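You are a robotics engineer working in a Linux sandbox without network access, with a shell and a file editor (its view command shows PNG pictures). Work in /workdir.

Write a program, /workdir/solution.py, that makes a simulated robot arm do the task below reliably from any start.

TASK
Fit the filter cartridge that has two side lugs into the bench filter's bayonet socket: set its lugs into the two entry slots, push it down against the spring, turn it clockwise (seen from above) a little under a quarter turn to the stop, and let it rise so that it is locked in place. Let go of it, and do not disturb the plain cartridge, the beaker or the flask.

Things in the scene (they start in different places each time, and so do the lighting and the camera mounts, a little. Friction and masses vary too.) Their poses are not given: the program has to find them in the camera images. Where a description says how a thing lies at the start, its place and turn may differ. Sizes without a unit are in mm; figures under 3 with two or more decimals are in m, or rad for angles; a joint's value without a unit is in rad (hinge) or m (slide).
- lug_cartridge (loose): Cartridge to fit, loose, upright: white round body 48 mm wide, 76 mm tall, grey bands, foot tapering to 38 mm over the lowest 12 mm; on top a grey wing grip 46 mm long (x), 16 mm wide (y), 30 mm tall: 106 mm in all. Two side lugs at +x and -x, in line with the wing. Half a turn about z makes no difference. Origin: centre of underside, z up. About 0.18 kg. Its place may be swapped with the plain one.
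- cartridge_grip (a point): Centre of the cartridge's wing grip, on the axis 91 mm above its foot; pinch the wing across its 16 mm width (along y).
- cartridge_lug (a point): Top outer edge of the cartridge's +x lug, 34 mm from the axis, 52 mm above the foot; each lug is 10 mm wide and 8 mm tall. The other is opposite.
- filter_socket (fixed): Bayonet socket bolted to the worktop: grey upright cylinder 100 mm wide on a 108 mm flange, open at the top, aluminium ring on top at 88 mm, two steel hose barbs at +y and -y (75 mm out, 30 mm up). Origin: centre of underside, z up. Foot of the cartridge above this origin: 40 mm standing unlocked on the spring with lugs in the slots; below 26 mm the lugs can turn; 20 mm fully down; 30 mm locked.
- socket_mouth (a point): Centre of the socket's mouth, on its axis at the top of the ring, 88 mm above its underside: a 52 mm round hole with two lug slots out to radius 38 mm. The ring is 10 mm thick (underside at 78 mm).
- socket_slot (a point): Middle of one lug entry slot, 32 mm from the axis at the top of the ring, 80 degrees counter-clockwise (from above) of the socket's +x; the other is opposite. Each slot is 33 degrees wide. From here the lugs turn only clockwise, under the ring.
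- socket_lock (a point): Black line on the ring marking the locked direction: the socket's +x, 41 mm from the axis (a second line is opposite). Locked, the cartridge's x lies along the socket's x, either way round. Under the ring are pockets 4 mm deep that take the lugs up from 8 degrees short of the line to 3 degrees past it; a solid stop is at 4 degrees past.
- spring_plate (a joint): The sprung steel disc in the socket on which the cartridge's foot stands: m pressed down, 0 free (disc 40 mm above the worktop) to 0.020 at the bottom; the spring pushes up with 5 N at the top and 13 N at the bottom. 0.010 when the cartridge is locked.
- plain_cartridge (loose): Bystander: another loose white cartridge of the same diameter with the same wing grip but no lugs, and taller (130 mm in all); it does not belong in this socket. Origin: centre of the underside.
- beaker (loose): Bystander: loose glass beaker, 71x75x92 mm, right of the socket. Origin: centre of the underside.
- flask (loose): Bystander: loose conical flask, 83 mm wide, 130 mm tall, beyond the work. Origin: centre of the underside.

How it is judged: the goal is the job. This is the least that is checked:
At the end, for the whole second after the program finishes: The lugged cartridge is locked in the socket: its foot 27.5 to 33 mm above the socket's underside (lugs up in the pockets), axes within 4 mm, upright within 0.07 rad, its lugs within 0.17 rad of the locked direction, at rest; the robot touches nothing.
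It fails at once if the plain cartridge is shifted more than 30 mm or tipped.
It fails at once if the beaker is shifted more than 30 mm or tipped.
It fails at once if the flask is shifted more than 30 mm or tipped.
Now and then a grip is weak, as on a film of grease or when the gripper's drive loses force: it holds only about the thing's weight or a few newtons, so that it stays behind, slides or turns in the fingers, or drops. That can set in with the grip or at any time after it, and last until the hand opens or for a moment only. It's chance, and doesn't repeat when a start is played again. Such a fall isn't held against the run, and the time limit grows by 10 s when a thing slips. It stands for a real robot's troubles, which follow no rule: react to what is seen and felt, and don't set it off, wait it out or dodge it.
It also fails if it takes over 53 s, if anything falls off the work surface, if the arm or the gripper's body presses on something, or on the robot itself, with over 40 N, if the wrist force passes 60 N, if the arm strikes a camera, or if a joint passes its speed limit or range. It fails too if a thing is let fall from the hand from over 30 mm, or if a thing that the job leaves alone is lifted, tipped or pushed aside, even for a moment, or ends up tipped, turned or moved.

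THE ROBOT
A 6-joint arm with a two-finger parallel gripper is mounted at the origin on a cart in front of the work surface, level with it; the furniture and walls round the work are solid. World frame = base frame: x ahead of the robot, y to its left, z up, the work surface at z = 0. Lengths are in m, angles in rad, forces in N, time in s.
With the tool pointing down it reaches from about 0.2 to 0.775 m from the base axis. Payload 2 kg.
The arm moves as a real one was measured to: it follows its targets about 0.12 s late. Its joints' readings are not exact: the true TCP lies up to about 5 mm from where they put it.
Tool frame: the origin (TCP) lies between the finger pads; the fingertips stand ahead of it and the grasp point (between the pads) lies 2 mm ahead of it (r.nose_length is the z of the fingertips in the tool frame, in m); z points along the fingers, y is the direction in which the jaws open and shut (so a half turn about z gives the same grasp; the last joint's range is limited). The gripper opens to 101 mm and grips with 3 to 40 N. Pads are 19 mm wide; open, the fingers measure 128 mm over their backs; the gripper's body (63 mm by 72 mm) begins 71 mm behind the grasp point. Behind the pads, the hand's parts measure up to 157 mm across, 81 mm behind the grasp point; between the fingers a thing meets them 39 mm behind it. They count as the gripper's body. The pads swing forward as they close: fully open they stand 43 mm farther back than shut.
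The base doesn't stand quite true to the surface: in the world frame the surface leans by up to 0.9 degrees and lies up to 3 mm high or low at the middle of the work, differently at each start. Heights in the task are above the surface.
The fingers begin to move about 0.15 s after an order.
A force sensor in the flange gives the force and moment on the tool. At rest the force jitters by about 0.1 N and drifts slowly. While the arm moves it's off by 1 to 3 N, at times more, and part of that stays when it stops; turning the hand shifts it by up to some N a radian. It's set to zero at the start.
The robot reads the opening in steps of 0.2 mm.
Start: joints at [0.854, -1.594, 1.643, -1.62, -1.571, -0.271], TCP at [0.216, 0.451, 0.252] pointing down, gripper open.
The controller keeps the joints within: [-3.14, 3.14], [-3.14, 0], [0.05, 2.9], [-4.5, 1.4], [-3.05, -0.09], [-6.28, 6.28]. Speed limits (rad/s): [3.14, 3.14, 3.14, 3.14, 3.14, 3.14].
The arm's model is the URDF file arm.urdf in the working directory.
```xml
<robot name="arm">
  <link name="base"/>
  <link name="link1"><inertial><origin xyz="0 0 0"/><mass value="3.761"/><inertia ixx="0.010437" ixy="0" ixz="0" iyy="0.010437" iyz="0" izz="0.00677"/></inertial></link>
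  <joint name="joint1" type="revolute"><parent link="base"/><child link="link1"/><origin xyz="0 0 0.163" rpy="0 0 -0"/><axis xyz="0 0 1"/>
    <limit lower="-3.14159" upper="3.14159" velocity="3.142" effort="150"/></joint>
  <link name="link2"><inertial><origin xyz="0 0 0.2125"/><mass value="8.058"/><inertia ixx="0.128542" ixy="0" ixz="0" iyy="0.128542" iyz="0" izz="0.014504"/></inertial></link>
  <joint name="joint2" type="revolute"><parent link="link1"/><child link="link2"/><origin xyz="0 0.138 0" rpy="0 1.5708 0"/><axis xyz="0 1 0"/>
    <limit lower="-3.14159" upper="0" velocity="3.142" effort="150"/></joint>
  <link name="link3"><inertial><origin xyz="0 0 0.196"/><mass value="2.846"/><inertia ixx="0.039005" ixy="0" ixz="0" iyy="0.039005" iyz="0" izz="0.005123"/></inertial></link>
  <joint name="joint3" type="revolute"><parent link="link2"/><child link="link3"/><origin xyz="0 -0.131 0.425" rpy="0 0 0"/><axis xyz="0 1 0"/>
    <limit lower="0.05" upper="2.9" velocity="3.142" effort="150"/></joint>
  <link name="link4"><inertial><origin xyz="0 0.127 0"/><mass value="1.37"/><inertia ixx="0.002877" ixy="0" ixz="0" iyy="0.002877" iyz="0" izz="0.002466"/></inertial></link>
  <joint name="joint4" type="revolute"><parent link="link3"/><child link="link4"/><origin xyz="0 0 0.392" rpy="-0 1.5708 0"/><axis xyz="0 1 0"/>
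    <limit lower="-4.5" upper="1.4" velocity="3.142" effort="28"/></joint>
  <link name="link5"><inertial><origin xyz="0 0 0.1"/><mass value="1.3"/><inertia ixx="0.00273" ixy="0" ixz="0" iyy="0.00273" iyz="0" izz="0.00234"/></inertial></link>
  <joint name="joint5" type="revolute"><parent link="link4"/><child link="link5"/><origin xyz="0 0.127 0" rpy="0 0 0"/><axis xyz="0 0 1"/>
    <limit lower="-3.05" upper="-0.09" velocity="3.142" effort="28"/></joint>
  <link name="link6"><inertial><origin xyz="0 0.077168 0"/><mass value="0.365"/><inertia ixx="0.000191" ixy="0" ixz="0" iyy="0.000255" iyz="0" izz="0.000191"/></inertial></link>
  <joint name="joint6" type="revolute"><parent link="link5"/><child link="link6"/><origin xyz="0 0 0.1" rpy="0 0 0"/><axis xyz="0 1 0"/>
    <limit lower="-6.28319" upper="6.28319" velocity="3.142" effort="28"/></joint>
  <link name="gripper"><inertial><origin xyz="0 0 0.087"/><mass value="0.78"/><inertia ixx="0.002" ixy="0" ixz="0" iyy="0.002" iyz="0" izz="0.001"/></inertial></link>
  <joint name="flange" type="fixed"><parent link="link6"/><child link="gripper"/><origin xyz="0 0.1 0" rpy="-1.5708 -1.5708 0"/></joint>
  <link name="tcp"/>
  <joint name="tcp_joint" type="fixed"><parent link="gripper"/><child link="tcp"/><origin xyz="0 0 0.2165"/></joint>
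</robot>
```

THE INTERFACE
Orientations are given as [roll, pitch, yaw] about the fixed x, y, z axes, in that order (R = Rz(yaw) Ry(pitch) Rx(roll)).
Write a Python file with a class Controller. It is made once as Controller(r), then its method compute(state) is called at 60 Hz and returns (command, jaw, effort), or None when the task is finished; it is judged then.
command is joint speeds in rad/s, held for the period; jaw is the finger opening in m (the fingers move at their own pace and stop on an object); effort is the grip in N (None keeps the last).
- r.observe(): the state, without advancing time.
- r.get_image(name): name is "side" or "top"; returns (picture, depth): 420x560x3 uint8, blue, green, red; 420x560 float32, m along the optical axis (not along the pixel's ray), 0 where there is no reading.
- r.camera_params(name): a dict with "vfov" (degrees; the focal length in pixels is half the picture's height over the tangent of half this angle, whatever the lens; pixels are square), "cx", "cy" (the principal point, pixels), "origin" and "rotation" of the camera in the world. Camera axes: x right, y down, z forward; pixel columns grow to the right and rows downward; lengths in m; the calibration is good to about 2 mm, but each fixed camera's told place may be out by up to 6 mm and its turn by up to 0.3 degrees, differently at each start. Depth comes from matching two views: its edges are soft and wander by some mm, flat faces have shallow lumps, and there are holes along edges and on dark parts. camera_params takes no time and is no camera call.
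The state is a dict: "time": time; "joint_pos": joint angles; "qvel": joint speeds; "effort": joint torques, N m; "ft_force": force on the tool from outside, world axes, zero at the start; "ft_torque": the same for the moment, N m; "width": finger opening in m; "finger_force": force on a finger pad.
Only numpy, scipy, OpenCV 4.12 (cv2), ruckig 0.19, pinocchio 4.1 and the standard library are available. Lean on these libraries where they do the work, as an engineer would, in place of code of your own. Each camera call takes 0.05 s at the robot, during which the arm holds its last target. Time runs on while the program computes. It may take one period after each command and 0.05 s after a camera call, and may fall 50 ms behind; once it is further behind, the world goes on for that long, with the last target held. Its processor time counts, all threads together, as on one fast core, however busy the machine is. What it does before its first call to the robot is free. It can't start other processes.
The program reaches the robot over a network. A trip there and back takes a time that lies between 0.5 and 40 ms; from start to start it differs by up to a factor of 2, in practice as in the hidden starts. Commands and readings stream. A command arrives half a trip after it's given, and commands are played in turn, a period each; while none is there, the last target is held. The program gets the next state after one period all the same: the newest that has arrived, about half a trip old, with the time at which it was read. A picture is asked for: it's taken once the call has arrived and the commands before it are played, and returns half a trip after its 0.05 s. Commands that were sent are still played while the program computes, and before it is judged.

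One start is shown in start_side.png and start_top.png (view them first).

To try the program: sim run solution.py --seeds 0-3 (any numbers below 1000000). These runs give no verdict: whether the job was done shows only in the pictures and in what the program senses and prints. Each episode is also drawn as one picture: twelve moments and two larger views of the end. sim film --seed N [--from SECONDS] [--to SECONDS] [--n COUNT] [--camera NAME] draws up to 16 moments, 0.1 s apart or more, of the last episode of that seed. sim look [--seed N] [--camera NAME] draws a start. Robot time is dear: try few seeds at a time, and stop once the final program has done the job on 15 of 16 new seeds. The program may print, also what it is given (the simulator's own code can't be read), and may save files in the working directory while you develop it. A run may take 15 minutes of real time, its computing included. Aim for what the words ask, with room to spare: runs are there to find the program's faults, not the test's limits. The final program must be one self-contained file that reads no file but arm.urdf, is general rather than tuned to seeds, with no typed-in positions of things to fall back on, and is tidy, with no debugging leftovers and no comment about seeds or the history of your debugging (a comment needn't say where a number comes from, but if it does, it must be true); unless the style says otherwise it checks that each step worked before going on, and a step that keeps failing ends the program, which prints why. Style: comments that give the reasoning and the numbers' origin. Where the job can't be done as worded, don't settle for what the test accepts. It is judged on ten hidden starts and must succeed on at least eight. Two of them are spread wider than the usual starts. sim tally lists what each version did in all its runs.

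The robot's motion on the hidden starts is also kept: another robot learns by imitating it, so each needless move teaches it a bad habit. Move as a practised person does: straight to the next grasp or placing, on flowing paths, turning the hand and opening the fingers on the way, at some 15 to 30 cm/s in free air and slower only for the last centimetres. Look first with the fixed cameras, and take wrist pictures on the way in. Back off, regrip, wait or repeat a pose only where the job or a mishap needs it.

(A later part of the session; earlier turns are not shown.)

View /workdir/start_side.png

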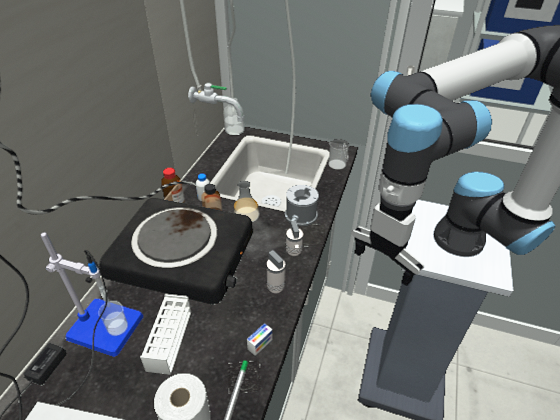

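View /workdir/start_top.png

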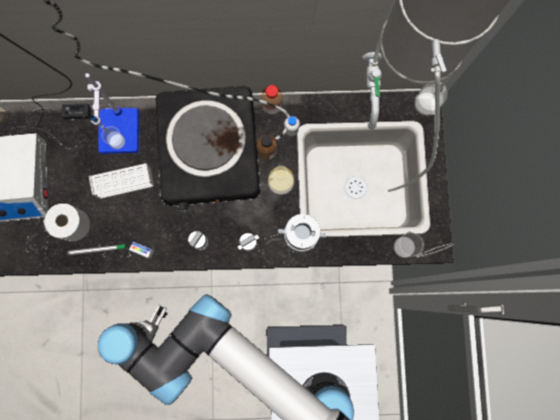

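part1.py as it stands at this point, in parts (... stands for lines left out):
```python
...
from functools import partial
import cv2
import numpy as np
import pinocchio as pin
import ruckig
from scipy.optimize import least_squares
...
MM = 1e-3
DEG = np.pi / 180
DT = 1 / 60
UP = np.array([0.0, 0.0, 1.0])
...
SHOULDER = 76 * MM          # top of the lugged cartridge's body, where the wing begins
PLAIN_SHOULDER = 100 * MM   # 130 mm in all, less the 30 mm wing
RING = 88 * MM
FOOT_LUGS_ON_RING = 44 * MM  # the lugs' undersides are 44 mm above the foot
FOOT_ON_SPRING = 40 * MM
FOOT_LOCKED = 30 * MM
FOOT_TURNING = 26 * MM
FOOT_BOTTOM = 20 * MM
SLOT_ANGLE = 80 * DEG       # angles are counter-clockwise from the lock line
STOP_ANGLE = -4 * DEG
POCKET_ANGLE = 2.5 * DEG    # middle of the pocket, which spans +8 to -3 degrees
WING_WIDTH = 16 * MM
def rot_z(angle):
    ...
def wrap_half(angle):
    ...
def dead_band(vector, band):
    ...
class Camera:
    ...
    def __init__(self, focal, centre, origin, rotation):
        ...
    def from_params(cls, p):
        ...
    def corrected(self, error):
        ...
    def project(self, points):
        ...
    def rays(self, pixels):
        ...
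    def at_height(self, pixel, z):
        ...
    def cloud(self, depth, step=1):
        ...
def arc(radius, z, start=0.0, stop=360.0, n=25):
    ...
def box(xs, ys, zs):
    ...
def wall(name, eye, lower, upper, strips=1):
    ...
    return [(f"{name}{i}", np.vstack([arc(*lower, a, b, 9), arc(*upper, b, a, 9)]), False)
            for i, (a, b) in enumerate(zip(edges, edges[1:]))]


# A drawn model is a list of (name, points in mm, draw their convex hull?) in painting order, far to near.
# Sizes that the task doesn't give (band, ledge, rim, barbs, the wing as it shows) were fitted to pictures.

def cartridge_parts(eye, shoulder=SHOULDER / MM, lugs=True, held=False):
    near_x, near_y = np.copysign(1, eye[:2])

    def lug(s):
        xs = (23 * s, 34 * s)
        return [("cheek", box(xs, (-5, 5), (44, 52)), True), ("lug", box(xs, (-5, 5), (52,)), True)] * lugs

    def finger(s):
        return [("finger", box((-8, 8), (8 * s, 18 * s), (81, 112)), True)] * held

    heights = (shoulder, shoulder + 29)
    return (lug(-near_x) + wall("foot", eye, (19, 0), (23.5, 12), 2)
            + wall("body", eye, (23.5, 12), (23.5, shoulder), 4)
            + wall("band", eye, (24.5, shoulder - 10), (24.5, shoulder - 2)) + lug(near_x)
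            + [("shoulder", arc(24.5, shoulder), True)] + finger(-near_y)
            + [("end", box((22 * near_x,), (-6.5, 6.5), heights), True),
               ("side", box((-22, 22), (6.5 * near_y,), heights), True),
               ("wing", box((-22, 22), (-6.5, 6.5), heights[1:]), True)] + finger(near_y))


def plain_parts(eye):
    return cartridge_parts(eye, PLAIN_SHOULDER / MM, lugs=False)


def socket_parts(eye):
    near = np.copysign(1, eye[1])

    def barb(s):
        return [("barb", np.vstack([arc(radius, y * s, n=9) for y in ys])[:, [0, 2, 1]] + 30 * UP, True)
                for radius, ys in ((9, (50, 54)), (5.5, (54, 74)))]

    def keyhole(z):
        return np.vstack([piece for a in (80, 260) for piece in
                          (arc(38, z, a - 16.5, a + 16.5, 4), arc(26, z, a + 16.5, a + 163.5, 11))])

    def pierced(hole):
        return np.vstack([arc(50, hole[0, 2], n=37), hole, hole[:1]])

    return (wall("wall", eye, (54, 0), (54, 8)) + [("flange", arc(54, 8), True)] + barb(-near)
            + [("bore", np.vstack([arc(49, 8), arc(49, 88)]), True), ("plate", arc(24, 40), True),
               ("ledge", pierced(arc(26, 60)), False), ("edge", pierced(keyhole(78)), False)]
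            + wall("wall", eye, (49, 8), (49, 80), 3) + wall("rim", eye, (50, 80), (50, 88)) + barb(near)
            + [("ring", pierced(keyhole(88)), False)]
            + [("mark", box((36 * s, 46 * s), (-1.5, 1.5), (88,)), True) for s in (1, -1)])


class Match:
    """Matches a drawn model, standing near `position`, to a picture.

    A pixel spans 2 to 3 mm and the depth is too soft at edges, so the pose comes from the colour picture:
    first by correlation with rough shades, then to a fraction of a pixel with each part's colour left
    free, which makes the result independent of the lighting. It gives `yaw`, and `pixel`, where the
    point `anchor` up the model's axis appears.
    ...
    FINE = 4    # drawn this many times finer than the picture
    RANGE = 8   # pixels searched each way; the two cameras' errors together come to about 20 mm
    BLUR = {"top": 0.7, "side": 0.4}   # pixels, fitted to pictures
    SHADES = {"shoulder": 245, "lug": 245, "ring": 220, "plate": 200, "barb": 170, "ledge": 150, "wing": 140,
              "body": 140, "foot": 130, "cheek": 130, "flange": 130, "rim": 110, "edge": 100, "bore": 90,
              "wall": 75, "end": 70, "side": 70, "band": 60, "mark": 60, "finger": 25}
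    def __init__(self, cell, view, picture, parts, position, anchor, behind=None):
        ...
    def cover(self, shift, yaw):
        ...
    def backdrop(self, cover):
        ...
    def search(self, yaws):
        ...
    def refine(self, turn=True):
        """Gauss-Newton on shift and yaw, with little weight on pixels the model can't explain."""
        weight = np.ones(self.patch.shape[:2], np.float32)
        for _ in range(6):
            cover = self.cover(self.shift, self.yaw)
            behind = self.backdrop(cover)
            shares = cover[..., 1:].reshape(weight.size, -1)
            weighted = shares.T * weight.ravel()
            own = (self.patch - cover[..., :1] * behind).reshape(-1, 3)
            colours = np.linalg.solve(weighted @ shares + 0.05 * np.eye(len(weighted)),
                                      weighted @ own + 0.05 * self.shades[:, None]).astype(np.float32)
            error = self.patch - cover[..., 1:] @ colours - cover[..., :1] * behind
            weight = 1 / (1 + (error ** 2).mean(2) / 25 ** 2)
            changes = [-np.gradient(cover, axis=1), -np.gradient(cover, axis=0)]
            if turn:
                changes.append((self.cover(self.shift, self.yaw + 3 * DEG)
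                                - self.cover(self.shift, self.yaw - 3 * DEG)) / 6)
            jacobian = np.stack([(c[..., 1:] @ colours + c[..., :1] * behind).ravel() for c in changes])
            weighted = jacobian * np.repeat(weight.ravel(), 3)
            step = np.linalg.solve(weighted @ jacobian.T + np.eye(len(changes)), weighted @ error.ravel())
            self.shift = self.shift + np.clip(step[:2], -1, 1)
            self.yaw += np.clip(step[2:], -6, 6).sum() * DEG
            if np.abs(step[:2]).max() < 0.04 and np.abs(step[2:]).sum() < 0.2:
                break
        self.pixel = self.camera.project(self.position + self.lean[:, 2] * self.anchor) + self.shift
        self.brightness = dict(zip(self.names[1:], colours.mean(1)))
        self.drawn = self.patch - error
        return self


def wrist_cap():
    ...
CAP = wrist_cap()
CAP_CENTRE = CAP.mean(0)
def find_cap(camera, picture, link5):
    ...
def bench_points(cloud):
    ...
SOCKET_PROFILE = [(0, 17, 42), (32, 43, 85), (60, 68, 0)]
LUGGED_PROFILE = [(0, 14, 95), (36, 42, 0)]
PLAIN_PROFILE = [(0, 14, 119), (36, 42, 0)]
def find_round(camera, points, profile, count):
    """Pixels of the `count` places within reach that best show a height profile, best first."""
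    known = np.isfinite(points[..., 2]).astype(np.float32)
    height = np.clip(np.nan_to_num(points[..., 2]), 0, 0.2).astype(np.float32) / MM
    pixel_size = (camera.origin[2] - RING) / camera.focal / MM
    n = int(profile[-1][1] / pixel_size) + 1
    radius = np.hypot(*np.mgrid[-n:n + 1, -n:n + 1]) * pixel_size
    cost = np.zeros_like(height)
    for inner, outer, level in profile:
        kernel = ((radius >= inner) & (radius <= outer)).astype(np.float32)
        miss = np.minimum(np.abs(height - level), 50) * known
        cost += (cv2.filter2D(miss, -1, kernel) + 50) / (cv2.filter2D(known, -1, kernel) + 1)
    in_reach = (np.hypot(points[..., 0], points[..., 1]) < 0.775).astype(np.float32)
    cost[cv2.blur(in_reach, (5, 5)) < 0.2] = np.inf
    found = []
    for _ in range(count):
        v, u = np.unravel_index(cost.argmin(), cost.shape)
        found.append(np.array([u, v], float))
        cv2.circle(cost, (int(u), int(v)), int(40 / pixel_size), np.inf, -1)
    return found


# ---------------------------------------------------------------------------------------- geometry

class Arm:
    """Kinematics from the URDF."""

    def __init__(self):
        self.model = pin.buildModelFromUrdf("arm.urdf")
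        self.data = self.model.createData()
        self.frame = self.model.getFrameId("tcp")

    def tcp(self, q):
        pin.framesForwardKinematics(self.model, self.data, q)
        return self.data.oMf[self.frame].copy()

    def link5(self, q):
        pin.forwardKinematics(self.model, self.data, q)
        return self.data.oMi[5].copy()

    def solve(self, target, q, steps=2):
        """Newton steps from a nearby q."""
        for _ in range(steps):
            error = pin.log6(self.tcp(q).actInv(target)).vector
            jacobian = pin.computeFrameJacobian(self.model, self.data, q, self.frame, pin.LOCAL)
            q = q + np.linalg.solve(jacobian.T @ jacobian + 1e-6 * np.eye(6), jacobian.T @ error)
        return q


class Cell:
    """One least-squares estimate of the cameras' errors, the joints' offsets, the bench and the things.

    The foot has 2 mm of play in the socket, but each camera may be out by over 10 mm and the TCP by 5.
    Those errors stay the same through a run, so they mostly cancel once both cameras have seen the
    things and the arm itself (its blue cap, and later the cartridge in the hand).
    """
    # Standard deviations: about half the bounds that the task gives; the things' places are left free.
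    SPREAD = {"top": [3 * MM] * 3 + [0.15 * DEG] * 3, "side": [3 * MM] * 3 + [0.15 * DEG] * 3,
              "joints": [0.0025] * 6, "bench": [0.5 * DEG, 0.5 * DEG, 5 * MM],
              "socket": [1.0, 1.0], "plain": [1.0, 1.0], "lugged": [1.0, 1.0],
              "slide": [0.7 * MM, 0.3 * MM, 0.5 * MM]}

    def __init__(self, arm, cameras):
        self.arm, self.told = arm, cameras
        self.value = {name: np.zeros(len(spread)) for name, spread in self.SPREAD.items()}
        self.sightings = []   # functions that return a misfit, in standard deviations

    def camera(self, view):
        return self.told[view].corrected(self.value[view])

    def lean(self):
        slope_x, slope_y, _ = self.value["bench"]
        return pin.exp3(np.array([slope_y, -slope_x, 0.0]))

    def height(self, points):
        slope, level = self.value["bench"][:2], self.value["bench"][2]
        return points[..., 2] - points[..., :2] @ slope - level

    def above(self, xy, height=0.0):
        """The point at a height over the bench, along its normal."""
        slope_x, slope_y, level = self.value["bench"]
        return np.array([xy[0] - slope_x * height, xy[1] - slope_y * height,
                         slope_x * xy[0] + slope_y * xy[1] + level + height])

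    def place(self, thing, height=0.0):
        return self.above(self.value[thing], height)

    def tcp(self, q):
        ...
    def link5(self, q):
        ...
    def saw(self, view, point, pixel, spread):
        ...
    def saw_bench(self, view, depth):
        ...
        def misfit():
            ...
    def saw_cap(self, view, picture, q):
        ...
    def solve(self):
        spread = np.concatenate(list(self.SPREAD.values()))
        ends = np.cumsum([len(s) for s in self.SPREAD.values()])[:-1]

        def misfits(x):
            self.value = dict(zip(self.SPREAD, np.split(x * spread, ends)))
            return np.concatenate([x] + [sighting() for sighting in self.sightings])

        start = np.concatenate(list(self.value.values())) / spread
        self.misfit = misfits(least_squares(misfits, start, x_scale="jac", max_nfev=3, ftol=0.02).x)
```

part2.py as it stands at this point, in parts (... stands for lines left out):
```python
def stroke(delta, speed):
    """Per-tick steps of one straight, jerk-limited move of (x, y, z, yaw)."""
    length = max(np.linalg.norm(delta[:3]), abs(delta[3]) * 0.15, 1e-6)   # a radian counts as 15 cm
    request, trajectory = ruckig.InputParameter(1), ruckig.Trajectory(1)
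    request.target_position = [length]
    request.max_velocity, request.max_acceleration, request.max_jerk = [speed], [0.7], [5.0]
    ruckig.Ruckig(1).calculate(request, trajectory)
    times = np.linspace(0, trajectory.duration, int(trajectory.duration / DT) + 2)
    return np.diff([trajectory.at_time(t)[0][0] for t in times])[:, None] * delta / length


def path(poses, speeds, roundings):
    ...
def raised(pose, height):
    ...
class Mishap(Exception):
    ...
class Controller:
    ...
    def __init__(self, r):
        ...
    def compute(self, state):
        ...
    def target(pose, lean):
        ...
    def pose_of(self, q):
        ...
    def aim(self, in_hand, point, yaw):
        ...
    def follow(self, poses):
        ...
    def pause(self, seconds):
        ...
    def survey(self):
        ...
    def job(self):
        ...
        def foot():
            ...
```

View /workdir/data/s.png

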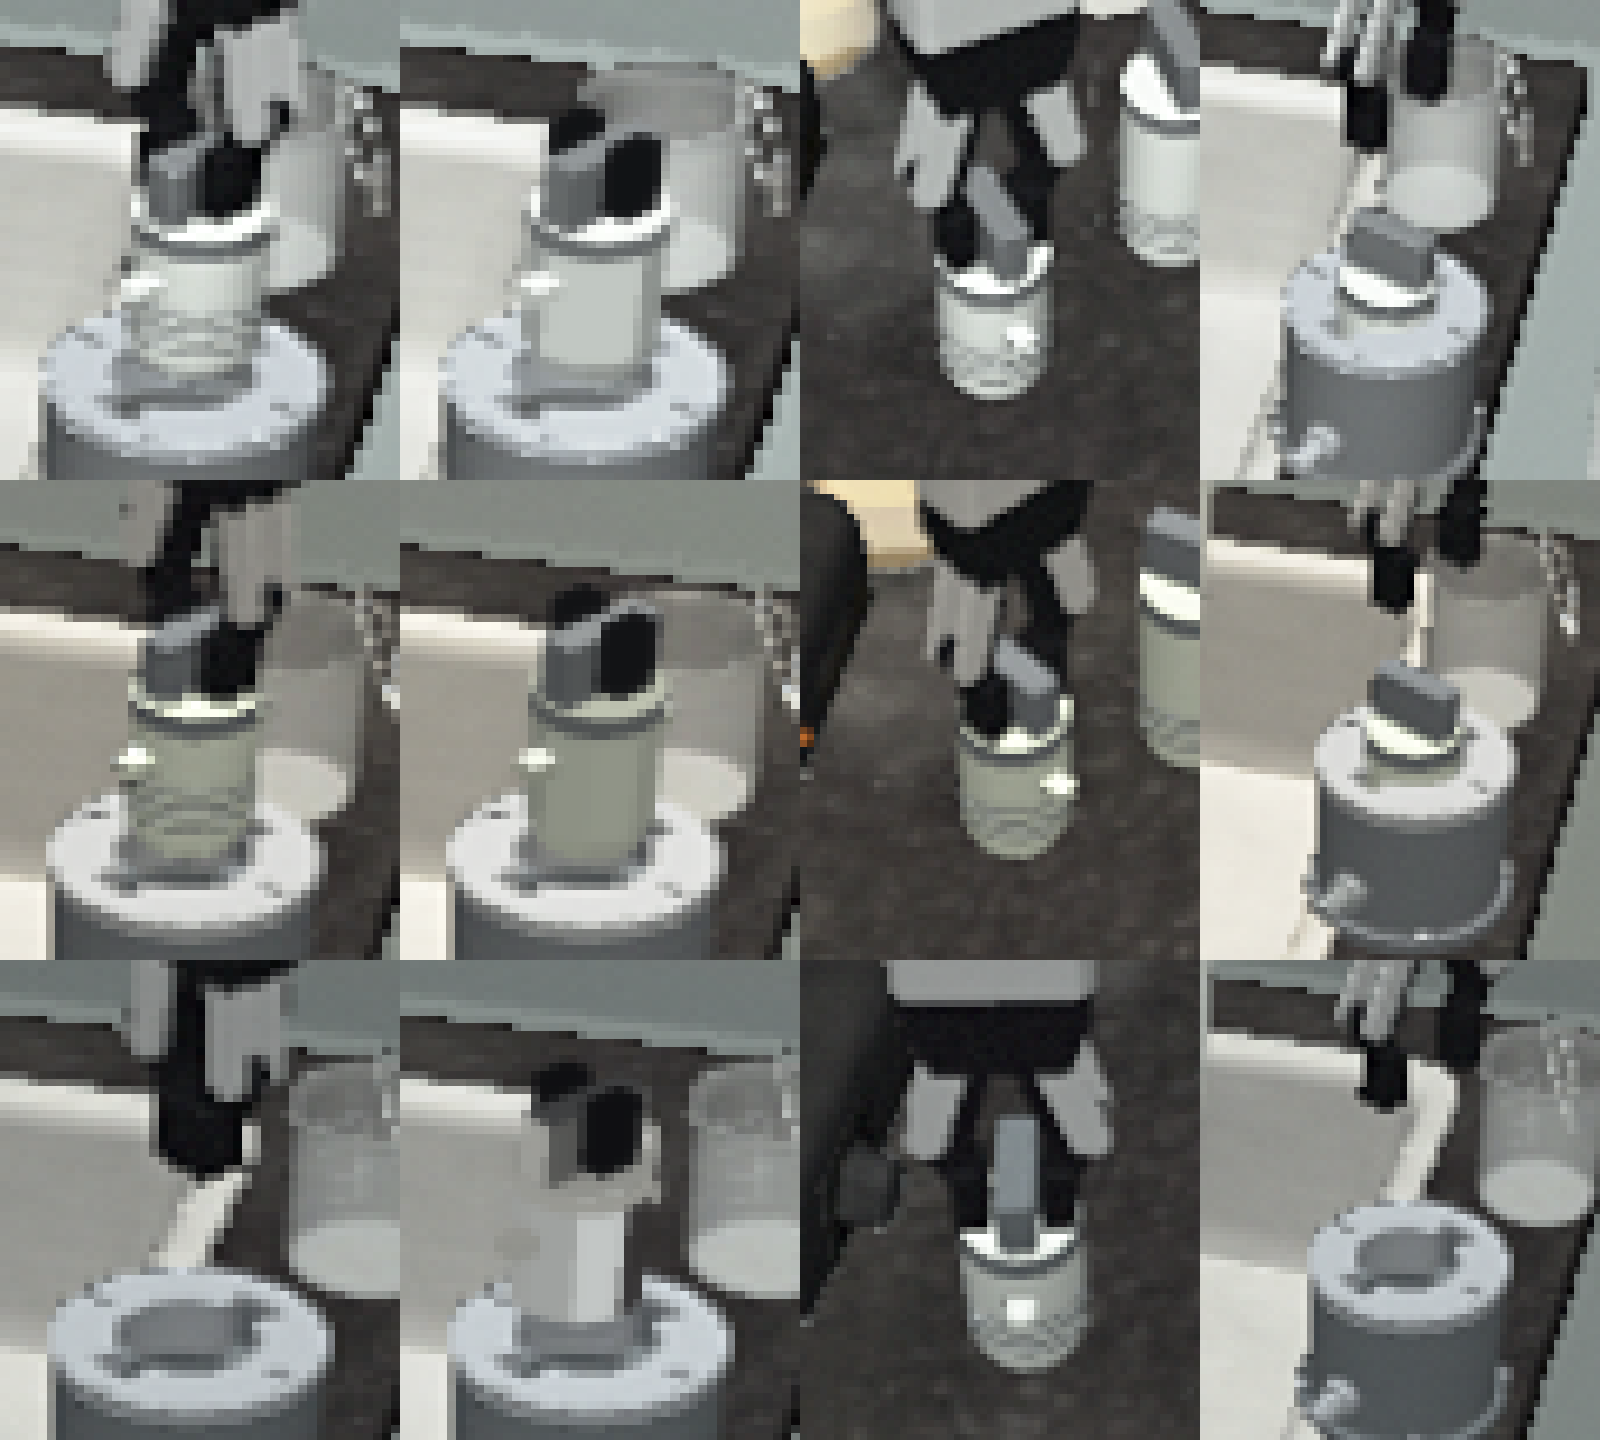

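```bash
cd /workdir; python3 - <<'E'
s=open('part1.py').read()
s=s.replace('''def cartridge_parts(eye, shoulder=SHOULDER / MM, lugs=True, held=False):
''','''def cartridge_parts(eye, shoulder=SHOULDER / MM, lugs=True, held=False, sunk=0):
    """`held` adds the fingertips; `sunk` is how much of it the socket hides."""
''')
s=s.replace("box((-8, 8), (8 * s, 18 * s), (81, 112))","box((-9.5, 9.5), (7.5 * s, 18 * s), (79, 106))")
s=s.replace('''    return (lug(-near_x) + wall("foot", eye, (19, 0), (23.5, 12), 2)
            + wall("body", eye, (23.5, 12), (23.5, shoulder), 4)''','''    return (lug(-near_x) + wall("foot", eye, (19, 0), (23.5, 12), 2) * (not sunk)
            + wall("body", eye, (23.5, max(sunk, 12)), (23.5, shoulder), 4)''')
s=s.replace('''def plain_parts(eye):
    return cartridge_parts(eye, PLAIN_SHOULDER / MM, lugs=False)
''','''plain_parts = partial(cartridge_parts, shoulder=PLAIN_SHOULDER / MM, lugs=False)
held_parts = partial(cartridge_parts, held=True)
seated_parts = partial(cartridge_parts, lugs=False, sunk=55)
''')
a=s.index("    # Standard deviations: about half"); b=s.index("    def camera(self")
s=s[:a]+'''
    def __init__(self, arm, cameras):
        self.arm, self.told = arm, cameras
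        # Standard deviations are half the bounds the task gives; 2.5 mrad a joint makes 2.5 mm at the TCP.
        camera = [3 * MM] * 3 + [0.15 * DEG] * 3
        self.spread = {"top": camera, "side": camera, "joints": [0.0025] * 6,
                       "bench": [0.5 * DEG, 0.5 * DEG, 5 * MM]}
        self.value = {name: np.zeros(len(spread)) for name, spread in self.spread.items()}
        self.sightings = []   # functions that return a misfit, in standard deviations

    def add(self, value, spread):
        """A further unknown; returns its key."""
        key = len(self.value)
        self.value[key], self.spread[key] = np.array(value, float), spread
        return key

    def add_thing(self, xy):
        """A thing on the bench. A spread of a metre leaves its place to the pictures alone."""
        return self.add(xy[:2], [1.0, 1.0])

'''+s[b:]
s=s.replace("self.SPREAD","self.spread")
s=s.replace("        self.drawn = self.patch - error\n","")
s=s.replace("self.misfit = misfits(","misfits(")
s=s.replace('''        self.brightness = dict(zip(self.names[1:], colours.mean(1)))
''','''        self.seen_at = self.camera.at_height(self.pixel, self.position[2] + self.anchor)
''')
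s=s.replace("It gives `yaw`, and `pixel`, where the\n    point `anchor` up the model's axis appears.","It gives `yaw`; `pixel`, where the\n    point `anchor` up the model's axis appears; and `seen_at`, that point if its height is as assumed.")
open('part1.py','w').write(s)
E
cat > part2.py <<'E'


# ---------------------------------------------------------------------------------------- motion

FREE_SPEED = 0.27
NEAR_SPEED = 0.15
GRIP_FORCE = 40.0
OPEN = 40 * MM          # 12 mm of room each side of the wing, and narrow enough to spare a neighbour
GRIP_DEPTH = 21 * MM    # shoulder ahead of the TCP: the tips (17 mm) stop just short of it, ready to bear on it
HOVER = RING + 28 * MM  # foot height over the socket; it clears the ring even if the whole wing has slid
LEVER = 0.38            # sideways moment per sideways force on the cartridge, measured in the socket
YIELD = 0.5 * MM        # m/s per N; with the measured 7 N/mm and 0.15 s of lag this doesn't oscillate
WEIGHT = 1.8


def stroke(delta, speed):
    """Per-tick steps of one straight, jerk-limited move of (x, y, z, yaw)."""
    length = max(np.linalg.norm(delta[:3]), abs(delta[3]) * 0.15, 1e-6)   # a radian counts as 15 cm
    request, trajectory = ruckig.InputParameter(1), ruckig.Trajectory(1)
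    request.target_position = [length]
    request.max_velocity, request.max_acceleration, request.max_jerk = [speed], [0.7], [5.0]
    ruckig.Ruckig(1).calculate(request, trajectory)
    times = np.linspace(0, trajectory.duration, int(trajectory.duration / DT) + 2)
    return np.diff([trajectory.at_time(t)[0][0] for t in times])[:, None] * delta / length


def path(start, *legs):
    """Poses, tick by tick, along legs of (end, speed, rounding).

    Each stroke begins before the last has ended, so that their corner is cut within `rounding`.
    """
    steps = last = np.zeros((0, len(start)))
    origin = start
    for end, speed, rounding in legs:
        new = stroke(end - start, speed)
        n = min(min(np.searchsorted(np.linalg.norm(s[:, :3], axis=1).cumsum(), rounding), len(s) // 2)
                for s in (last[::-1], new))
        steps = np.vstack([steps[:len(steps) - n], steps[len(steps) - n:] + new[:n], new[n:]])
        start, last = end, new
    return origin + steps.cumsum(0)


def at_z(pose, z):
    return np.r_[pose[:2], z, pose[3:]]


class Mishap(Exception):
    """A step didn't work, but the job can be taken up again."""


class Stuck(Exception):
    """The job can't go on."""


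class Controller:
    """Each step is a generator that yields once a tick. `pose` is the TCP's target: x, y, z, yaw."""

    def __init__(self, r):
        self.r, self.arm = r, Arm()
        self.state = r.observe()
        self.cell = Cell(self.arm, {view: Camera.from_params(r.camera_params(view)) for view in ("top", "side")})
        self.q = np.array(self.state["joint_pos"])
        self.lean = np.eye(3)
        self.pose = self.pose_of(self.q)
        self.home, self.velocity = self.pose.copy(), np.zeros_like(self.pose)
        self.jaw = self.state["width"]
        self.wrench, self.tare = np.zeros(6), np.zeros(6)
        self.steps = self.job()

    def compute(self, state):
        self.state = state
        self.wrench += 0.6 * (np.r_[state["ft_force"], state["ft_torque"]] - self.wrench)
        before = self.pose.copy()
        try:
            next(self.steps)
        except StopIteration:
            return None
        except Stuck as reason:
            print("Giving up:", reason)
            return None
        self.velocity = (self.pose - before) / DT
        # The hand eases into standing square to the bench, which leans a little.
        self.lean = pin.exp3(0.05 * pin.log3(self.cell.lean() @ self.lean.T)) @ self.lean
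        speed = (self.arm.solve(self.target(self.pose, self.lean), self.q) - self.q) / DT
        speed *= min(1.0, 2.5 / max(np.abs(speed).max(), 1e-9))
        self.q = self.q + speed * DT
        return speed, self.jaw, GRIP_FORCE

    def job(self):
        self.survey()
        for _ in range(5):
            try:
                if self.seated is None:
                    yield from self.pick()
                    yield from self.carry()
                    yield from self.line_up()
                    yield from self.seat()
                else:
                    yield from self.grip_in_socket()
                yield from self.push()
                yield from self.turn()
                yield from self.rise()
                yield from self.let_go()
                self.check_locked()
                print("The cartridge is locked.")
                return
            except Mishap as reason:
                print("Mishap:", reason)
                yield from self.recover()
        raise Stuck("five tries have failed")

    # ---- poses and senses

    @staticmethod
    def target(pose, lean):
        return pin.SE3(lean @ rot_z(pose[3]) @ np.diag([1.0, -1.0, -1.0]), pose[:3].copy())

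    def pose_of(self, q):
        tcp = self.arm.tcp(q)
        return np.r_[tcp.translation, np.arctan2(tcp.rotation[1, 0], tcp.rotation[0, 0])]

    def aim(self, in_hand, point, yaw):
        """The pose that truly brings a point of the hand to `point`, with the least turn to `yaw`."""
        pose, q = np.r_[point, self.pose[3] + wrap_half(yaw - self.pose[3])], self.q
        for _ in range(3):
            q = self.arm.solve(self.target(pose, self.cell.lean()), q, 4)
            true = self.cell.tcp(q)
            pose[:3] += point - true.act(in_hand)
            pose[3] += wrap_half(yaw - np.arctan2(true.rotation[1, 0], true.rotation[0, 0]))
        return pose

    def hover_pose(self):
        return self.aim(self.foot_in_hand(), self.cell.place(self.socket, HOVER), self.lock_yaw + SLOT_ANGLE)

    def foot(self):
        """Measured height of the foot; `datum` is the TCP's z with the foot at bench level."""
        return self.pose_of(self.state["joint_pos"])[2] - self.datum

    def angle(self):
        """Measured angle of the hand from the lock line, from -50 to 130 degrees."""
        return wrap_half(self.pose_of(self.state["joint_pos"])[3] - self.lock_yaw - 40 * DEG) + 40 * DEG

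    def load(self):
        """Upward force on the cartridge, apart from the hand's."""
        return self.wrench[2] - self.tare[2]

    def side_force(self):
        """From the moment, because the sideways force reading shifts by some N as the hand turns."""
        moment = self.wrench[3:] - self.tare[3:]
        return np.array([-moment[1], moment[0]]) / LEVER

    def holding(self):
        return self.jaw < WING_WIDTH and self.state["width"] > WING_WIDTH / 2

    def grip_weak(self):
        return self.state["finger_force"] < GRIP_FORCE / 2

    # ---- looking

    def survey(self):
        """The first look: bench, arm, socket and both cartridges, in both cameras."""
        cell = self.cell
        shots = {view: self.r.get_image(view) for view in ("top", "side")}
        for view, (picture, depth) in shots.items():
            cell.saw_bench(view, depth)
            cell.saw_cap(view, picture, self.state["joint_pos"])
        cell.solve()
        self.first_side = shots["side"][0]
        points = self.heights(shots["top"][1])
        self.socket, self.lock_yaw = self.find(shots, points, SOCKET_PROFILE, socket_parts, RING)
        self.lugged, self.lugged_yaw = self.find(shots, points, LUGGED_PROFILE, cartridge_parts, SHOULDER)
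        if self.socket is None or self.lugged is None:
            raise Stuck("can't see the socket and the lugged cartridge")
        # The plain cartridge is one more mark common to both cameras.
        self.find(shots, points, PLAIN_PROFILE, plain_parts, PLAIN_SHOULDER)
        cell.solve()
        self.seated = None
        points[..., 2] = cv2.medianBlur(np.nan_to_num(points[..., 2]).astype(np.float32), 5)
        points = points[::2, ::2].reshape(-1, 3)
        other = np.linalg.norm(points[:, :2] - cell.value[self.lugged], axis=1) > 45 * MM
        self.obstacles = points[other & (points[:, 2] > 0.02) & (points[:, 2] < 0.2)]

    def heights(self, depth):
        """The top camera's points as x, y and height above the bench."""
        points = self.cell.camera("top").cloud(depth)
        points[..., 2] = self.cell.height(points)
        return points

    def find(self, shots, points, profile, parts, anchor):
        """Add a standing thing to the cell; gives its key and yaw, or None twice.

        It must show both its height profile and its looks, which tells the two cartridges apart.
        """
        cell, camera = self.cell, self.cell.camera("top")
        for pixel in find_round(camera, points, profile, 3):
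            top = Match(cell, "top", shots["top"][0], parts, cell.above(camera.at_height(pixel, anchor)), anchor)
            if top.search(np.arange(0, 180, 10) * DEG).score > 0.68:
                break
        else:
            return None, None
        thing = cell.add_thing(top.refine().seen_at)
        cell.saw("top", partial(cell.place, thing, anchor), top.pixel, 0.25)
        side = Match(cell, "side", shots["side"][0], parts, cell.place(thing), anchor).search([top.yaw]).refine()
        if side.score < 0.65 or abs(side.yaw - top.yaw) > 5 * DEG:   # partly hidden from the side
            return thing, top.yaw
        cell.saw("side", partial(cell.place, thing, anchor), side.pixel, 0.3)
        return thing, (top.yaw + side.yaw) / 2

    def look_in_socket(self, picture):
        """Foot height and yaw of the cartridge if it stands in the socket, else None."""
        cell, guess = self.cell, (FOOT_LOCKED + FOOT_ON_SPRING) / 2
        match = Match(cell, "side", picture, seated_parts, cell.place(self.socket, guess), SHOULDER, self.first_side)
        if match.search(np.arange(0, 180, 10) * DEG).score < 0.7:
            return None
        match.refine()
        per_mm = np.diff([match.camera.project(cell.place(self.socket, guess + SHOULDER + h)) for h in (0, MM)], axis=0)[0]
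        height = match.shift @ per_mm / (per_mm @ per_mm)
        if np.linalg.norm(match.shift - height * per_mm) > 2.5 or abs(height) > 15:
            return None
        return guess + height * MM, match.yaw

    def check_locked(self):
        seen = self.look_in_socket(self.r.get_image("side")[0])
        # Seen from the side, the cartridge's 2 mm of play passes for 1.5 mm of height; rise() has felt it finer.
        if seen is None or abs(seen[0] - FOOT_LOCKED) > 4 * MM or abs(wrap_half(seen[1] - self.lock_yaw)) > 10 * DEG:
            raise Mishap("the picture doesn't show the cartridge locked")

    # ---- moves

    def follow(self, poses):
        for pose in poses:
            self.pose = pose.copy()
            yield

    def move(self, *legs):
        yield from self.follow(path(self.pose, *legs))

    def pause(self, seconds):
        for _ in range(round(seconds / DT)):
            yield

    def brake(self):
        velocity = self.velocity
        for share in np.linspace(1, 0, int(np.linalg.norm(velocity[:3]) / 2.0 / DT) + 2)[1:]:
            self.pose = self.pose + share * velocity * DT
            yield

    def guided(self, climb=0.0, spin=0.0):
        """One tick in the socket: climb and spin as asked, and give way to sideways force."""
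        if not self.holding():
            raise Mishap("the cartridge has left the fingers")
        # Speeding up is gentle; slowing down is at once, since it may be the answer to a contact.
        climb = np.clip(climb, min(self.velocity[2], 0) - 0.4 * DT, max(self.velocity[2], 0) + 0.4 * DT)
        self.pose[:2] += dead_band(self.side_force(), 1.0) * YIELD * DT
        self.pose[2:4] += climb * DT, spin * DT
        yield

    def guided_to(self, axis, goal, speed):
        """A short guided move of z (axis 2) or yaw (axis 3) that slows into its goal."""
        while abs(left := goal - self.pose[axis]) > speed * DT / 5:
            rate = np.copysign(min(speed, np.sqrt(8 * speed * abs(left)), abs(left) / DT), left)
            yield from (self.guided(climb=rate) if axis == 2 else self.guided(spin=rate))

    def reach(self, grip):
        """Come down over the wing, and order the fingers shut as the hand arrives."""
        self.jaw = OPEN
        # 60 mm up, the fingertips pass 10 mm over the plain cartridge.
        over = at_z(grip, grip[2] + 60 * MM)
        if np.linalg.norm(grip[:2] - self.pose[:2]) < 15 * MM:
            over[2] = self.pose[2]
        poses = path(self.pose, (over, FREE_SPEED, 0), (grip, NEAR_SPEED, 35 * MM))
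        yield from self.follow(poses[:-6])
        self.jaw = 0.0   # the fingers take 0.15 s to start
        yield from self.follow(poses[-6:])
        yield from self.pause(0.17)

    def wait_for_grip(self):
        firm = 0
        for _ in range(40):
            on_wing = abs(self.state["width"] - WING_WIDTH) < 3 * MM
            firm = firm + 1 if on_wing and not self.grip_weak() else 0
            if firm >= 3:
                return
            yield
        raise Mishap("no firm grip on the wing")

    # ---- the job's steps

    def pick(self):
        cell, lugged = self.cell, self.lugged
        self.in_socket, self.felt_height = False, True
        grip = self.aim(GRIP_DEPTH * UP, cell.place(lugged, SHOULDER), self.lugged_yaw)
        self.datum = grip[2]
        yield from self.reach(grip)
        # While the fingers close, the cap shows where the hand really is, and so how the wing sits in it.
        q = self.state["joint_pos"]
        for view in ("top", "side"):
            cell.saw_cap(view, self.r.get_image(view)[0], q)
        cell.solve()
        self.slide = slide = cell.add(np.zeros(3), [0.7 * MM, 0.3 * MM, 0.5 * MM])
        wing = SHOULDER + 15 * MM

        def foot_in_hand():   # the jaws have centred the wing along y
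            return cell.tcp(q).actInv(cell.place(lugged, wing)) * [1, 0, 1] + wing * UP + cell.value[slide]
        self.foot_in_hand = foot_in_hand
        yield from self.wait_for_grip()

    def carry_path(self):
        """The lowest arc to the socket that keeps the cartridge 22 mm over whatever it passes."""
        hover = self.hover_pose()
        low, high = np.sort([self.pose[:2], hover[:2]], axis=0)
        near = self.obstacles[np.all((self.obstacles[:, :2] > low - 0.05) & (self.obstacles[:, :2] < high + 0.05), 1)]
        for extra in np.arange(0, 0.1, 0.02):
            lift = (at_z(self.pose, self.datum + HOVER + extra), FREE_SPEED, 0)
            for legs in ([lift, (hover, FREE_SPEED, 0.06)],
                         [lift, (at_z(hover, hover[2] + extra), FREE_SPEED, 0.06), (hover, NEAR_SPEED, 0.06)]):
                poses = path(self.pose, *legs)
                away = poses[np.linalg.norm(poses[:, :2] - self.pose[:2], axis=1) > 3 * MM][::3]
                under = np.linalg.norm(away[:, None, :2] - near[:, :2], axis=2) < 44 * MM   # the lugs, and 10 mm
                if not np.any(under & (away[:, 2:3] - self.datum < near[:, 2] + 22 * MM)):
                    return poses
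        return poses

    def carry(self):
        start = self.pose.copy()
        self.tare = self.wrench.copy()
        for pose in self.carry_path():
            if not self.holding():
                raise Mishap("the cartridge has left the fingers")
            if self.grip_weak() and np.linalg.norm(pose[:2] - start[:2]) < 2 * MM:
                yield from self.brake()
                yield from self.set_down()
                raise Mishap("the grip went weak in the lift")
            self.pose = pose.copy()
            yield

    def set_down(self):
        """Back to the bench, slowly from where a cartridge that has slid would meet it."""
        yield from self.move((at_z(self.pose, min(self.pose[2], self.datum + 25 * MM)), NEAR_SPEED, 0))
        while self.holding() and self.pose[2] > self.datum:
            self.pose[2] -= min(0.04, 4 * (self.pose[2] - self.datum) + 0.005) * DT
            if self.state["ft_force"][2] > 6.0:
                break
            yield

    def line_up(self):
        """One side picture of the cartridge over the socket takes out most of the remaining error."""
        cell, foot_in_hand = self.cell, self.foot_in_hand
        yield from self.pause(0.17)   # the arm's lag
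        self.tare = self.wrench.copy()
        picture, q = self.r.get_image("side")[0], self.r.observe()["joint_pos"]
        match = Match(cell, "side", picture, held_parts, cell.tcp(q).act(foot_in_hand()), SHOULDER, self.first_side)
        match.search([self.pose[3]]).refine(turn=False)
        self.has_slid = match.score < 0.6 or np.linalg.norm(match.shift) > 1.8
        if self.has_slid:
            cell.spread[self.slide] = [2 * MM, 0.3 * MM, 15 * MM]
        if match.score > 0.5:
            cell.saw("side", lambda: cell.tcp(q).act(foot_in_hand() - SHOULDER * UP), match.pixel, 0.2)
            cell.solve()
        hover = self.hover_pose()
        self.datum, self.correction = hover[2] - HOVER, hover[:2] - self.pose[:2]

    def seat(self):
        """Lower the foot through the mouth and the lugs into the slots, until the spring bears it."""
        self.in_socket = True
        wall_push, touch, sweeps = np.zeros(2), None, 0
        while True:
            ordered, foot, load = self.pose[2] - self.datum, self.foot(), self.load()
            # A hard contact overshoots by about 2 N per mm/s (measured), so it goes slowly where the foot's
            # taper and the lugs enter, and all the way if the cartridge's height is in doubt.
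            speed = np.interp(ordered / MM, [46, 55, 70, 77, 90, 102], [12, 70, 70, 30, 30, 80]) * MM
            if self.has_slid and ordered < RING + 10 * MM:
                speed = min(speed, 15 * MM)
            # A wall that has pushed the body aside leaves it at the edge of its 2 mm of play; the lugs need the middle.
            if wall_push is not None:
                wall_push += dead_band(self.side_force(), 0.8) * (foot < RING)
                if ordered < 62 * MM:
                    size = np.linalg.norm(wall_push)
                    self.correction, wall_push = self.correction + wall_push * 1.5 * MM / max(size, 3.0), None
            self.pose[:2] += 0.15 * self.correction
            self.correction = 0.85 * self.correction

            if load < 3.0 or foot > FOOT_LUGS_ON_RING + 6 * MM:
                touch = None
            elif touch is None:
                touch = foot
            if load > 10.0:
                sweeps += 1
                if foot > FOOT_LUGS_ON_RING + 10 * MM or sweeps > 2:
                    raise Mishap("the cartridge won't go into the socket")
                yield from self.find_slots()
                touch = None
            elif touch is not None and touch - foot > 1.5 * MM:   # only the spring gives way like this
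                break
            elif ordered < FOOT_LOCKED:
                raise Mishap("the spring wasn't felt")
            yield from self.guided(climb=-speed)
        self.datum += touch - FOOT_ON_SPRING
        self.felt_height = abs(touch - FOOT_ON_SPRING) < 2.5 * MM
        if self.has_slid or self.grip_weak():
            raise Mishap("the grip has slipped and needs renewing")

    def find_slots(self):
        """The lugs stand on the ring: bear on them lightly and turn to and fro until they drop in."""
        level, middle = self.foot(), self.pose[3]
        for _ in range(20):
            yield from self.guided(climb=(self.load() - 8.0) * 0.25 * MM)
        for end in middle + np.array([7, -7, 14, -14]) * DEG:
            while abs(end - self.pose[3]) > 0.3 * DEG:
                if self.load() < 3.0 or self.foot() < level - 1.5 * MM:
                    return
                yield from self.guided((self.load() - 8.0) * 0.25 * MM, np.copysign(0.15, end - self.pose[3]))
        raise Mishap("the lugs don't find the slots")

    def grip_in_socket(self):
        foot, yaw = self.seated
        grip = self.aim(GRIP_DEPTH * UP, self.cell.place(self.socket, foot + SHOULDER), yaw)
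        self.datum, self.in_socket, self.felt_height = grip[2] - foot, True, False
        yield from self.reach(grip)
        self.tare = self.wrench - WEIGHT * np.r_[UP, 0, 0, 0]
        yield from self.wait_for_grip()
        off_slots = wrap_half(self.lock_yaw + SLOT_ANGLE - yaw)
        if foot > FOOT_ON_SPRING + 2 * MM or (foot > FOOT_ON_SPRING - 4 * MM and abs(off_slots) > 8 * DEG):
            yield from self.guided_to(2, self.pose[2] + 4 * MM, 0.03)   # it stands on the ring
            yield from self.guided_to(3, self.pose[3] + off_slots, 0.8)
            self.has_slid, self.correction = False, np.zeros(2)
            yield from self.seat()

    def push(self):
        """Down to the middle of the 6 mm in which the lugs can turn; the arm itself gives 0.8 mm."""
        if self.felt_height:
            for _ in self.guided_to(2, self.datum + FOOT_BOTTOM + 2 * MM, 0.035):
                if self.load() > 20.0:
                    break
                yield
            else:
                return
        # The height isn't sure, so the bottom is felt for; the spring alone never passes 13 N.
        while self.load() < 17.0:
            if self.foot() < FOOT_BOTTOM - 10 * MM:
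                raise Mishap("the bottom wasn't felt")
            yield from self.guided(climb=-np.interp(self.pose[2] - self.datum, [0.024, 0.03], [0.007, 0.015]))
        if self.foot() > FOOT_LOCKED:
            raise Mishap("the cartridge won't go down")
        self.datum += self.foot() - FOOT_BOTTOM
        yield from self.guided_to(2, self.datum + FOOT_BOTTOM + 1.5 * MM, 0.02)

    def turn(self):
        """Clockwise to the stop, then back to the middle of the pockets, which end a degree short of it."""
        start, lead = self.pose[3], self.angle() - self.pose[3]
        # Friction takes under 0.1 N m and the first lug on the stop 0.25 (measured).
        while self.wrench[5] - self.tare[5] < 0.3:
            if self.state["width"] > WING_WIDTH + 3 * MM or self.angle() < STOP_ANGLE - 10 * DEG:
                raise Mishap("the cartridge turns in the fingers")
            to_stop = self.pose[3] + lead - STOP_ANGLE
            spin = min(1.2, np.sqrt(0.02 + 3.0 * (start - self.pose[3])), np.sqrt(0.02 + 4.0 * max(to_stop - 3 * DEG, 0)))
            yield from self.guided(spin=-spin)
        met = self.angle()
        if met > STOP_ANGLE + 7 * DEG:
            yield from self.guided_to(3, met - lead + 3 * DEG, 0.4)
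            raise Mishap("the turn is blocked before the stop")
        yield from self.guided_to(3, met - lead + POCKET_ANGLE - STOP_ANGLE + 0.5 * DEG, 0.4)

    def rise(self):
        """Let the spring lift it until the lugs take the load: at 30 mm in the pockets, at 26 beside them."""
        while self.load() > 5.0 and self.foot() < FOOT_LOCKED + 7 * MM:
            yield from self.guided(climb=np.interp(self.pose[2] - self.datum, [0.027, 0.0288], [0.015, 0.004]))
        if not FOOT_LOCKED - 2 * MM < self.foot() < FOOT_LOCKED + 6 * MM:
            raise Mishap("the lugs haven't risen into the pockets")

    def open_fingers(self):
        self.jaw = OPEN
        for _ in range(60):
            if self.state["width"] > OPEN - 12 * MM:
                return
            yield
        raise Stuck("the fingers don't open")

    def let_go(self):
        yield from self.open_fingers()
        yield from self.move((at_z(self.pose, self.pose[2] + 60 * MM), NEAR_SPEED, 0))
        yield from self.pause(0.1)

    def recover(self):
        """Leave the cartridge where it stands safely, and see where that is."""
        yield from self.brake()
        if self.holding() and self.in_socket:
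            if self.foot() > FOOT_LUGS_ON_RING + 10 * MM:   # not far enough in to stand
                raise Stuck("the foot doesn't enter the socket")
            # Let go under load, the spring would throw it out.
            while self.holding() and self.load() > 4.0 and self.foot() < FOOT_LUGS_ON_RING + 6 * MM:
                yield from self.guided(climb=8 * MM)
        yield from self.open_fingers()
        # The fingertips must stand clear of the wing for the side camera.
        clear = self.datum + (FOOT_LUGS_ON_RING if self.in_socket else 0.0) + 45 * MM
        yield from self.move((at_z(self.pose, max(self.pose[2], clear)), NEAR_SPEED, 0))
        yield from self.pause(0.15)
        cell, picture = self.cell, self.r.get_image("side")[0]
        self.seated = self.look_in_socket(picture)
        if self.seated is not None:
            return
        match = Match(cell, "side", picture, cartridge_parts, cell.place(self.lugged), SHOULDER)
        if match.search(np.arange(0, 180, 10) * DEG).score > 0.72:
            self.lugged, self.lugged_yaw = cell.add_thing(match.refine().seen_at), match.yaw
            cell.saw("side", partial(cell.place, self.lugged, SHOULDER), match.pixel, 0.3)
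            return
        # It has gone elsewhere: the arm leaves the top camera's view.
        yield from self.move((at_z(self.pose, self.home[2]), FREE_SPEED, 0), (self.home, FREE_SPEED, 0.03))
        yield from self.pause(0.15)
        shots = {view: self.r.get_image(view) for view in ("top", "side")}
        self.lugged, self.lugged_yaw = self.find(shots, self.heights(shots["top"][1]), LUGGED_PROFILE, cartridge_parts, SHOULDER)
        if self.lugged is None:
            raise Stuck("the cartridge isn't standing anywhere in reach")
        cell.solve()
E
cat > dev_tail.py <<'E'

import pickle,time
np.set_printoptions(linewidth=200,precision=2,suppress=True)
class Rec:
    def __init__(s,r): s.r=r; s.shots=[]
    def __getattr__(s,k): return getattr(s.r,k)
    def get_image(s,n):
        x=s.r.get_image(n); s.shots.append((n,x,s.r.observe())); return x
_search=Match.search; SC=[]
def search(s,y): _search(s,y); SC.append(round(s.score,2)); Match.last=s; return s
Match.search=search
Base=Controller
class Controller(Base):
    def __init__(s,r):
        s.log=[]; s.ev=[]; s.name='/workdir/data/r_%d.pkl'%(time.time_ns()//1000%10**11); Base.__init__(s,Rec(r))
    def fault(s,o): return o
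    def compute(s,st):
        o=Base.compute(s,st)
        s.log.append(np.r_[st['time'],s.pose[:4],s.pose_of(st['joint_pos'])[:4],st['ft_force'],st['ft_torque'],st['width'],st['finger_force']])
        if o is None:
            print(' | '.join(s.ev)); print(SC,s.name)
            pickle.dump(dict(log=np.array(s.log),shots=s.r.shots,cams={n:s.r.camera_params(n) for n in('top','side')}),open(s.name,'wb'))
            return o
        return s.fault(o)
    def look_in_socket(s,p):
        o=Base.look_in_socket(s,p); s.ev.append('seen %s'%(None if o is None else np.array([o[0]/MM,wrap_half(o[1]-s.lock_yaw)/DEG]))); return o
def wrap(n,info):
    f=getattr(Base,n)
    def g(s,*a):
        s.phase=n; s.t0=s.state['time']; s.d0=getattr(s,'datum',0); s.p0=s.pose.copy()
        try: yield from f(s,*a)
        finally: s.ev.append('%s %.1f %s'%(n,s.state['time'],info(s)))
    setattr(Controller,n,g)
wrap('pick',lambda s:'Fz%.1f hand%s'%(s.wrench[2],s.foot_in_hand()/MM))
wrap('carry',lambda s:'')
wrap('line_up',lambda s:'sh%s c%s'%(Match.last.shift,s.correction/MM))
wrap('seat',lambda s:'dz%.1f xy%s'%((s.datum-s.d0)/MM,(s.pose-s.hover_pose())[:2]/MM))
wrap('push',lambda s:''); wrap('find_slots',lambda s:'');wrap('grip_in_socket',lambda s:'');wrap('recover',lambda s:'')
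wrap('turn',lambda s:'ang%.1f xy%s'%((s.pose[3]-s.p0[3])/DEG,(s.pose-s.p0)[:2]/MM))
wrap('rise',lambda s:'foot%.1f'%(s.foot()/MM))
E
cat part1.py part2.py > solution.py; cat solution.py dev_tail.py > dev.py; sim run dev.py --seeds 0-3
```

```text
seed 0: ran (16.56 s, 0.38 s of it while the program computed)
  peaks (forces smoothed over 0.04 s; joint_speed as a share of its limit): {'wrist_N': 11.17, 'joint_speed': 0.38}
  printed:
    The cartridge is locked.
    pick 2.9 Fz3.9 hand[-1.    0.   95.86] | carry 6.2  | line_up 6.4 sh[ 0.17 -0.01] c[0.56 0.05] | seat 8.9 dz-1.9 xy[ 0.15 -0.1 ] | push 9.4  | turn 13.3 ang-87.1 xy[ 0.33 -1.7 ] | rise 14.0 foot29.2 | seen [29.02 -3.2 ]
    [0.86, 0.92, 0.92, 0.89, 0.92, 0.9, 0.9, 0.88] /workdir/data/r_21792071265.pkl
seed 1: ran (14.96 s, 0.38 s of it while the program computed)
  peaks (forces smoothed over 0.04 s; joint_speed as a share of its limit): {'wrist_N': 9.95, 'joint_speed': 0.54}
  printed:
    The cartridge is locked.
    pick 3.1 Fz2.3 hand[-0.86  0.   96.59] | carry 5.6  | line_up 5.7 sh[0.   0.18] c[ 0.23 -0.59] | seat 8.2 dz-0.6 xy[-0.  0.] | push 8.7  | turn 11.5 ang-78.1 xy[0.16 0.34] | rise 12.4 foot30.1 | seen [30.84  2.85]
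    [0.89, 0.91, 0.94, 0.93, 0.92, 0.91, 0.89, 0.91] /workdir/data/r_21792070600.pkl
seed 2: ran (15.31 s, 0.37 s of it while the program computed)
  peaks (forces smoothed over 0.04 s; joint_speed as a share of its limit): {'wrist_N': 12.82, 'joint_speed': 0.45}
  printed:
    The cartridge is locked.
    pick 3.0 Fz2.5 hand[-1.05  0.   97.38] | carry 6.0  | line_up 6.2 sh[0.16 0.13] c[ 0.47 -0.09] | seat 8.6 dz-0.7 xy[ 1.36 -0.88] | push 9.2  | turn 11.9 ang-77.8 xy[-0.27 -2.28] | rise 12.8 foot30.0 | seen [28.54  2.52]
    [0.92, 0.89, 0.86, 0.81, 0.9, 0.77, 0.84, 0.82] /workdir/data/r_21792070607.pkl
seed 3: ran (15.06 s, 0.42 s of it while the program computed)
  peaks (forces smoothed over 0.04 s; joint_speed as a share of its limit): {'wrist_N': 9.67, 'joint_speed': 0.38}
  printed:
    The cartridge is locked.
    pick 3.0 Fz2.0 hand[-0.18  0.   97.46] | carry 5.6  | line_up 5.8 sh[ 0.6  -0.87] c[1.22 2.77] | seat 8.3 dz-0.9 xy[-0.  0.] | push 8.8  | turn 11.6 ang-78.3 xy[ 0.75 -0.63] | rise 12.4 foot29.8 | seen [29.82  1.  ]
    [0.85, 0.94, 0.85, 0.89, 0.88, 0.75, 0.87, 0.86] /workdir/data/r_21792070458.pkl
seed 0 drawn, picture: /workdir/pics/film_13_0.png
seed 1 drawn, picture: /workdir/pics/film_13_1.png
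seed 2 drawn, picture: /workdir/pics/film_13_2.png
seed 3 drawn, picture: /workdir/pics/film_13_3.png
4 run
```

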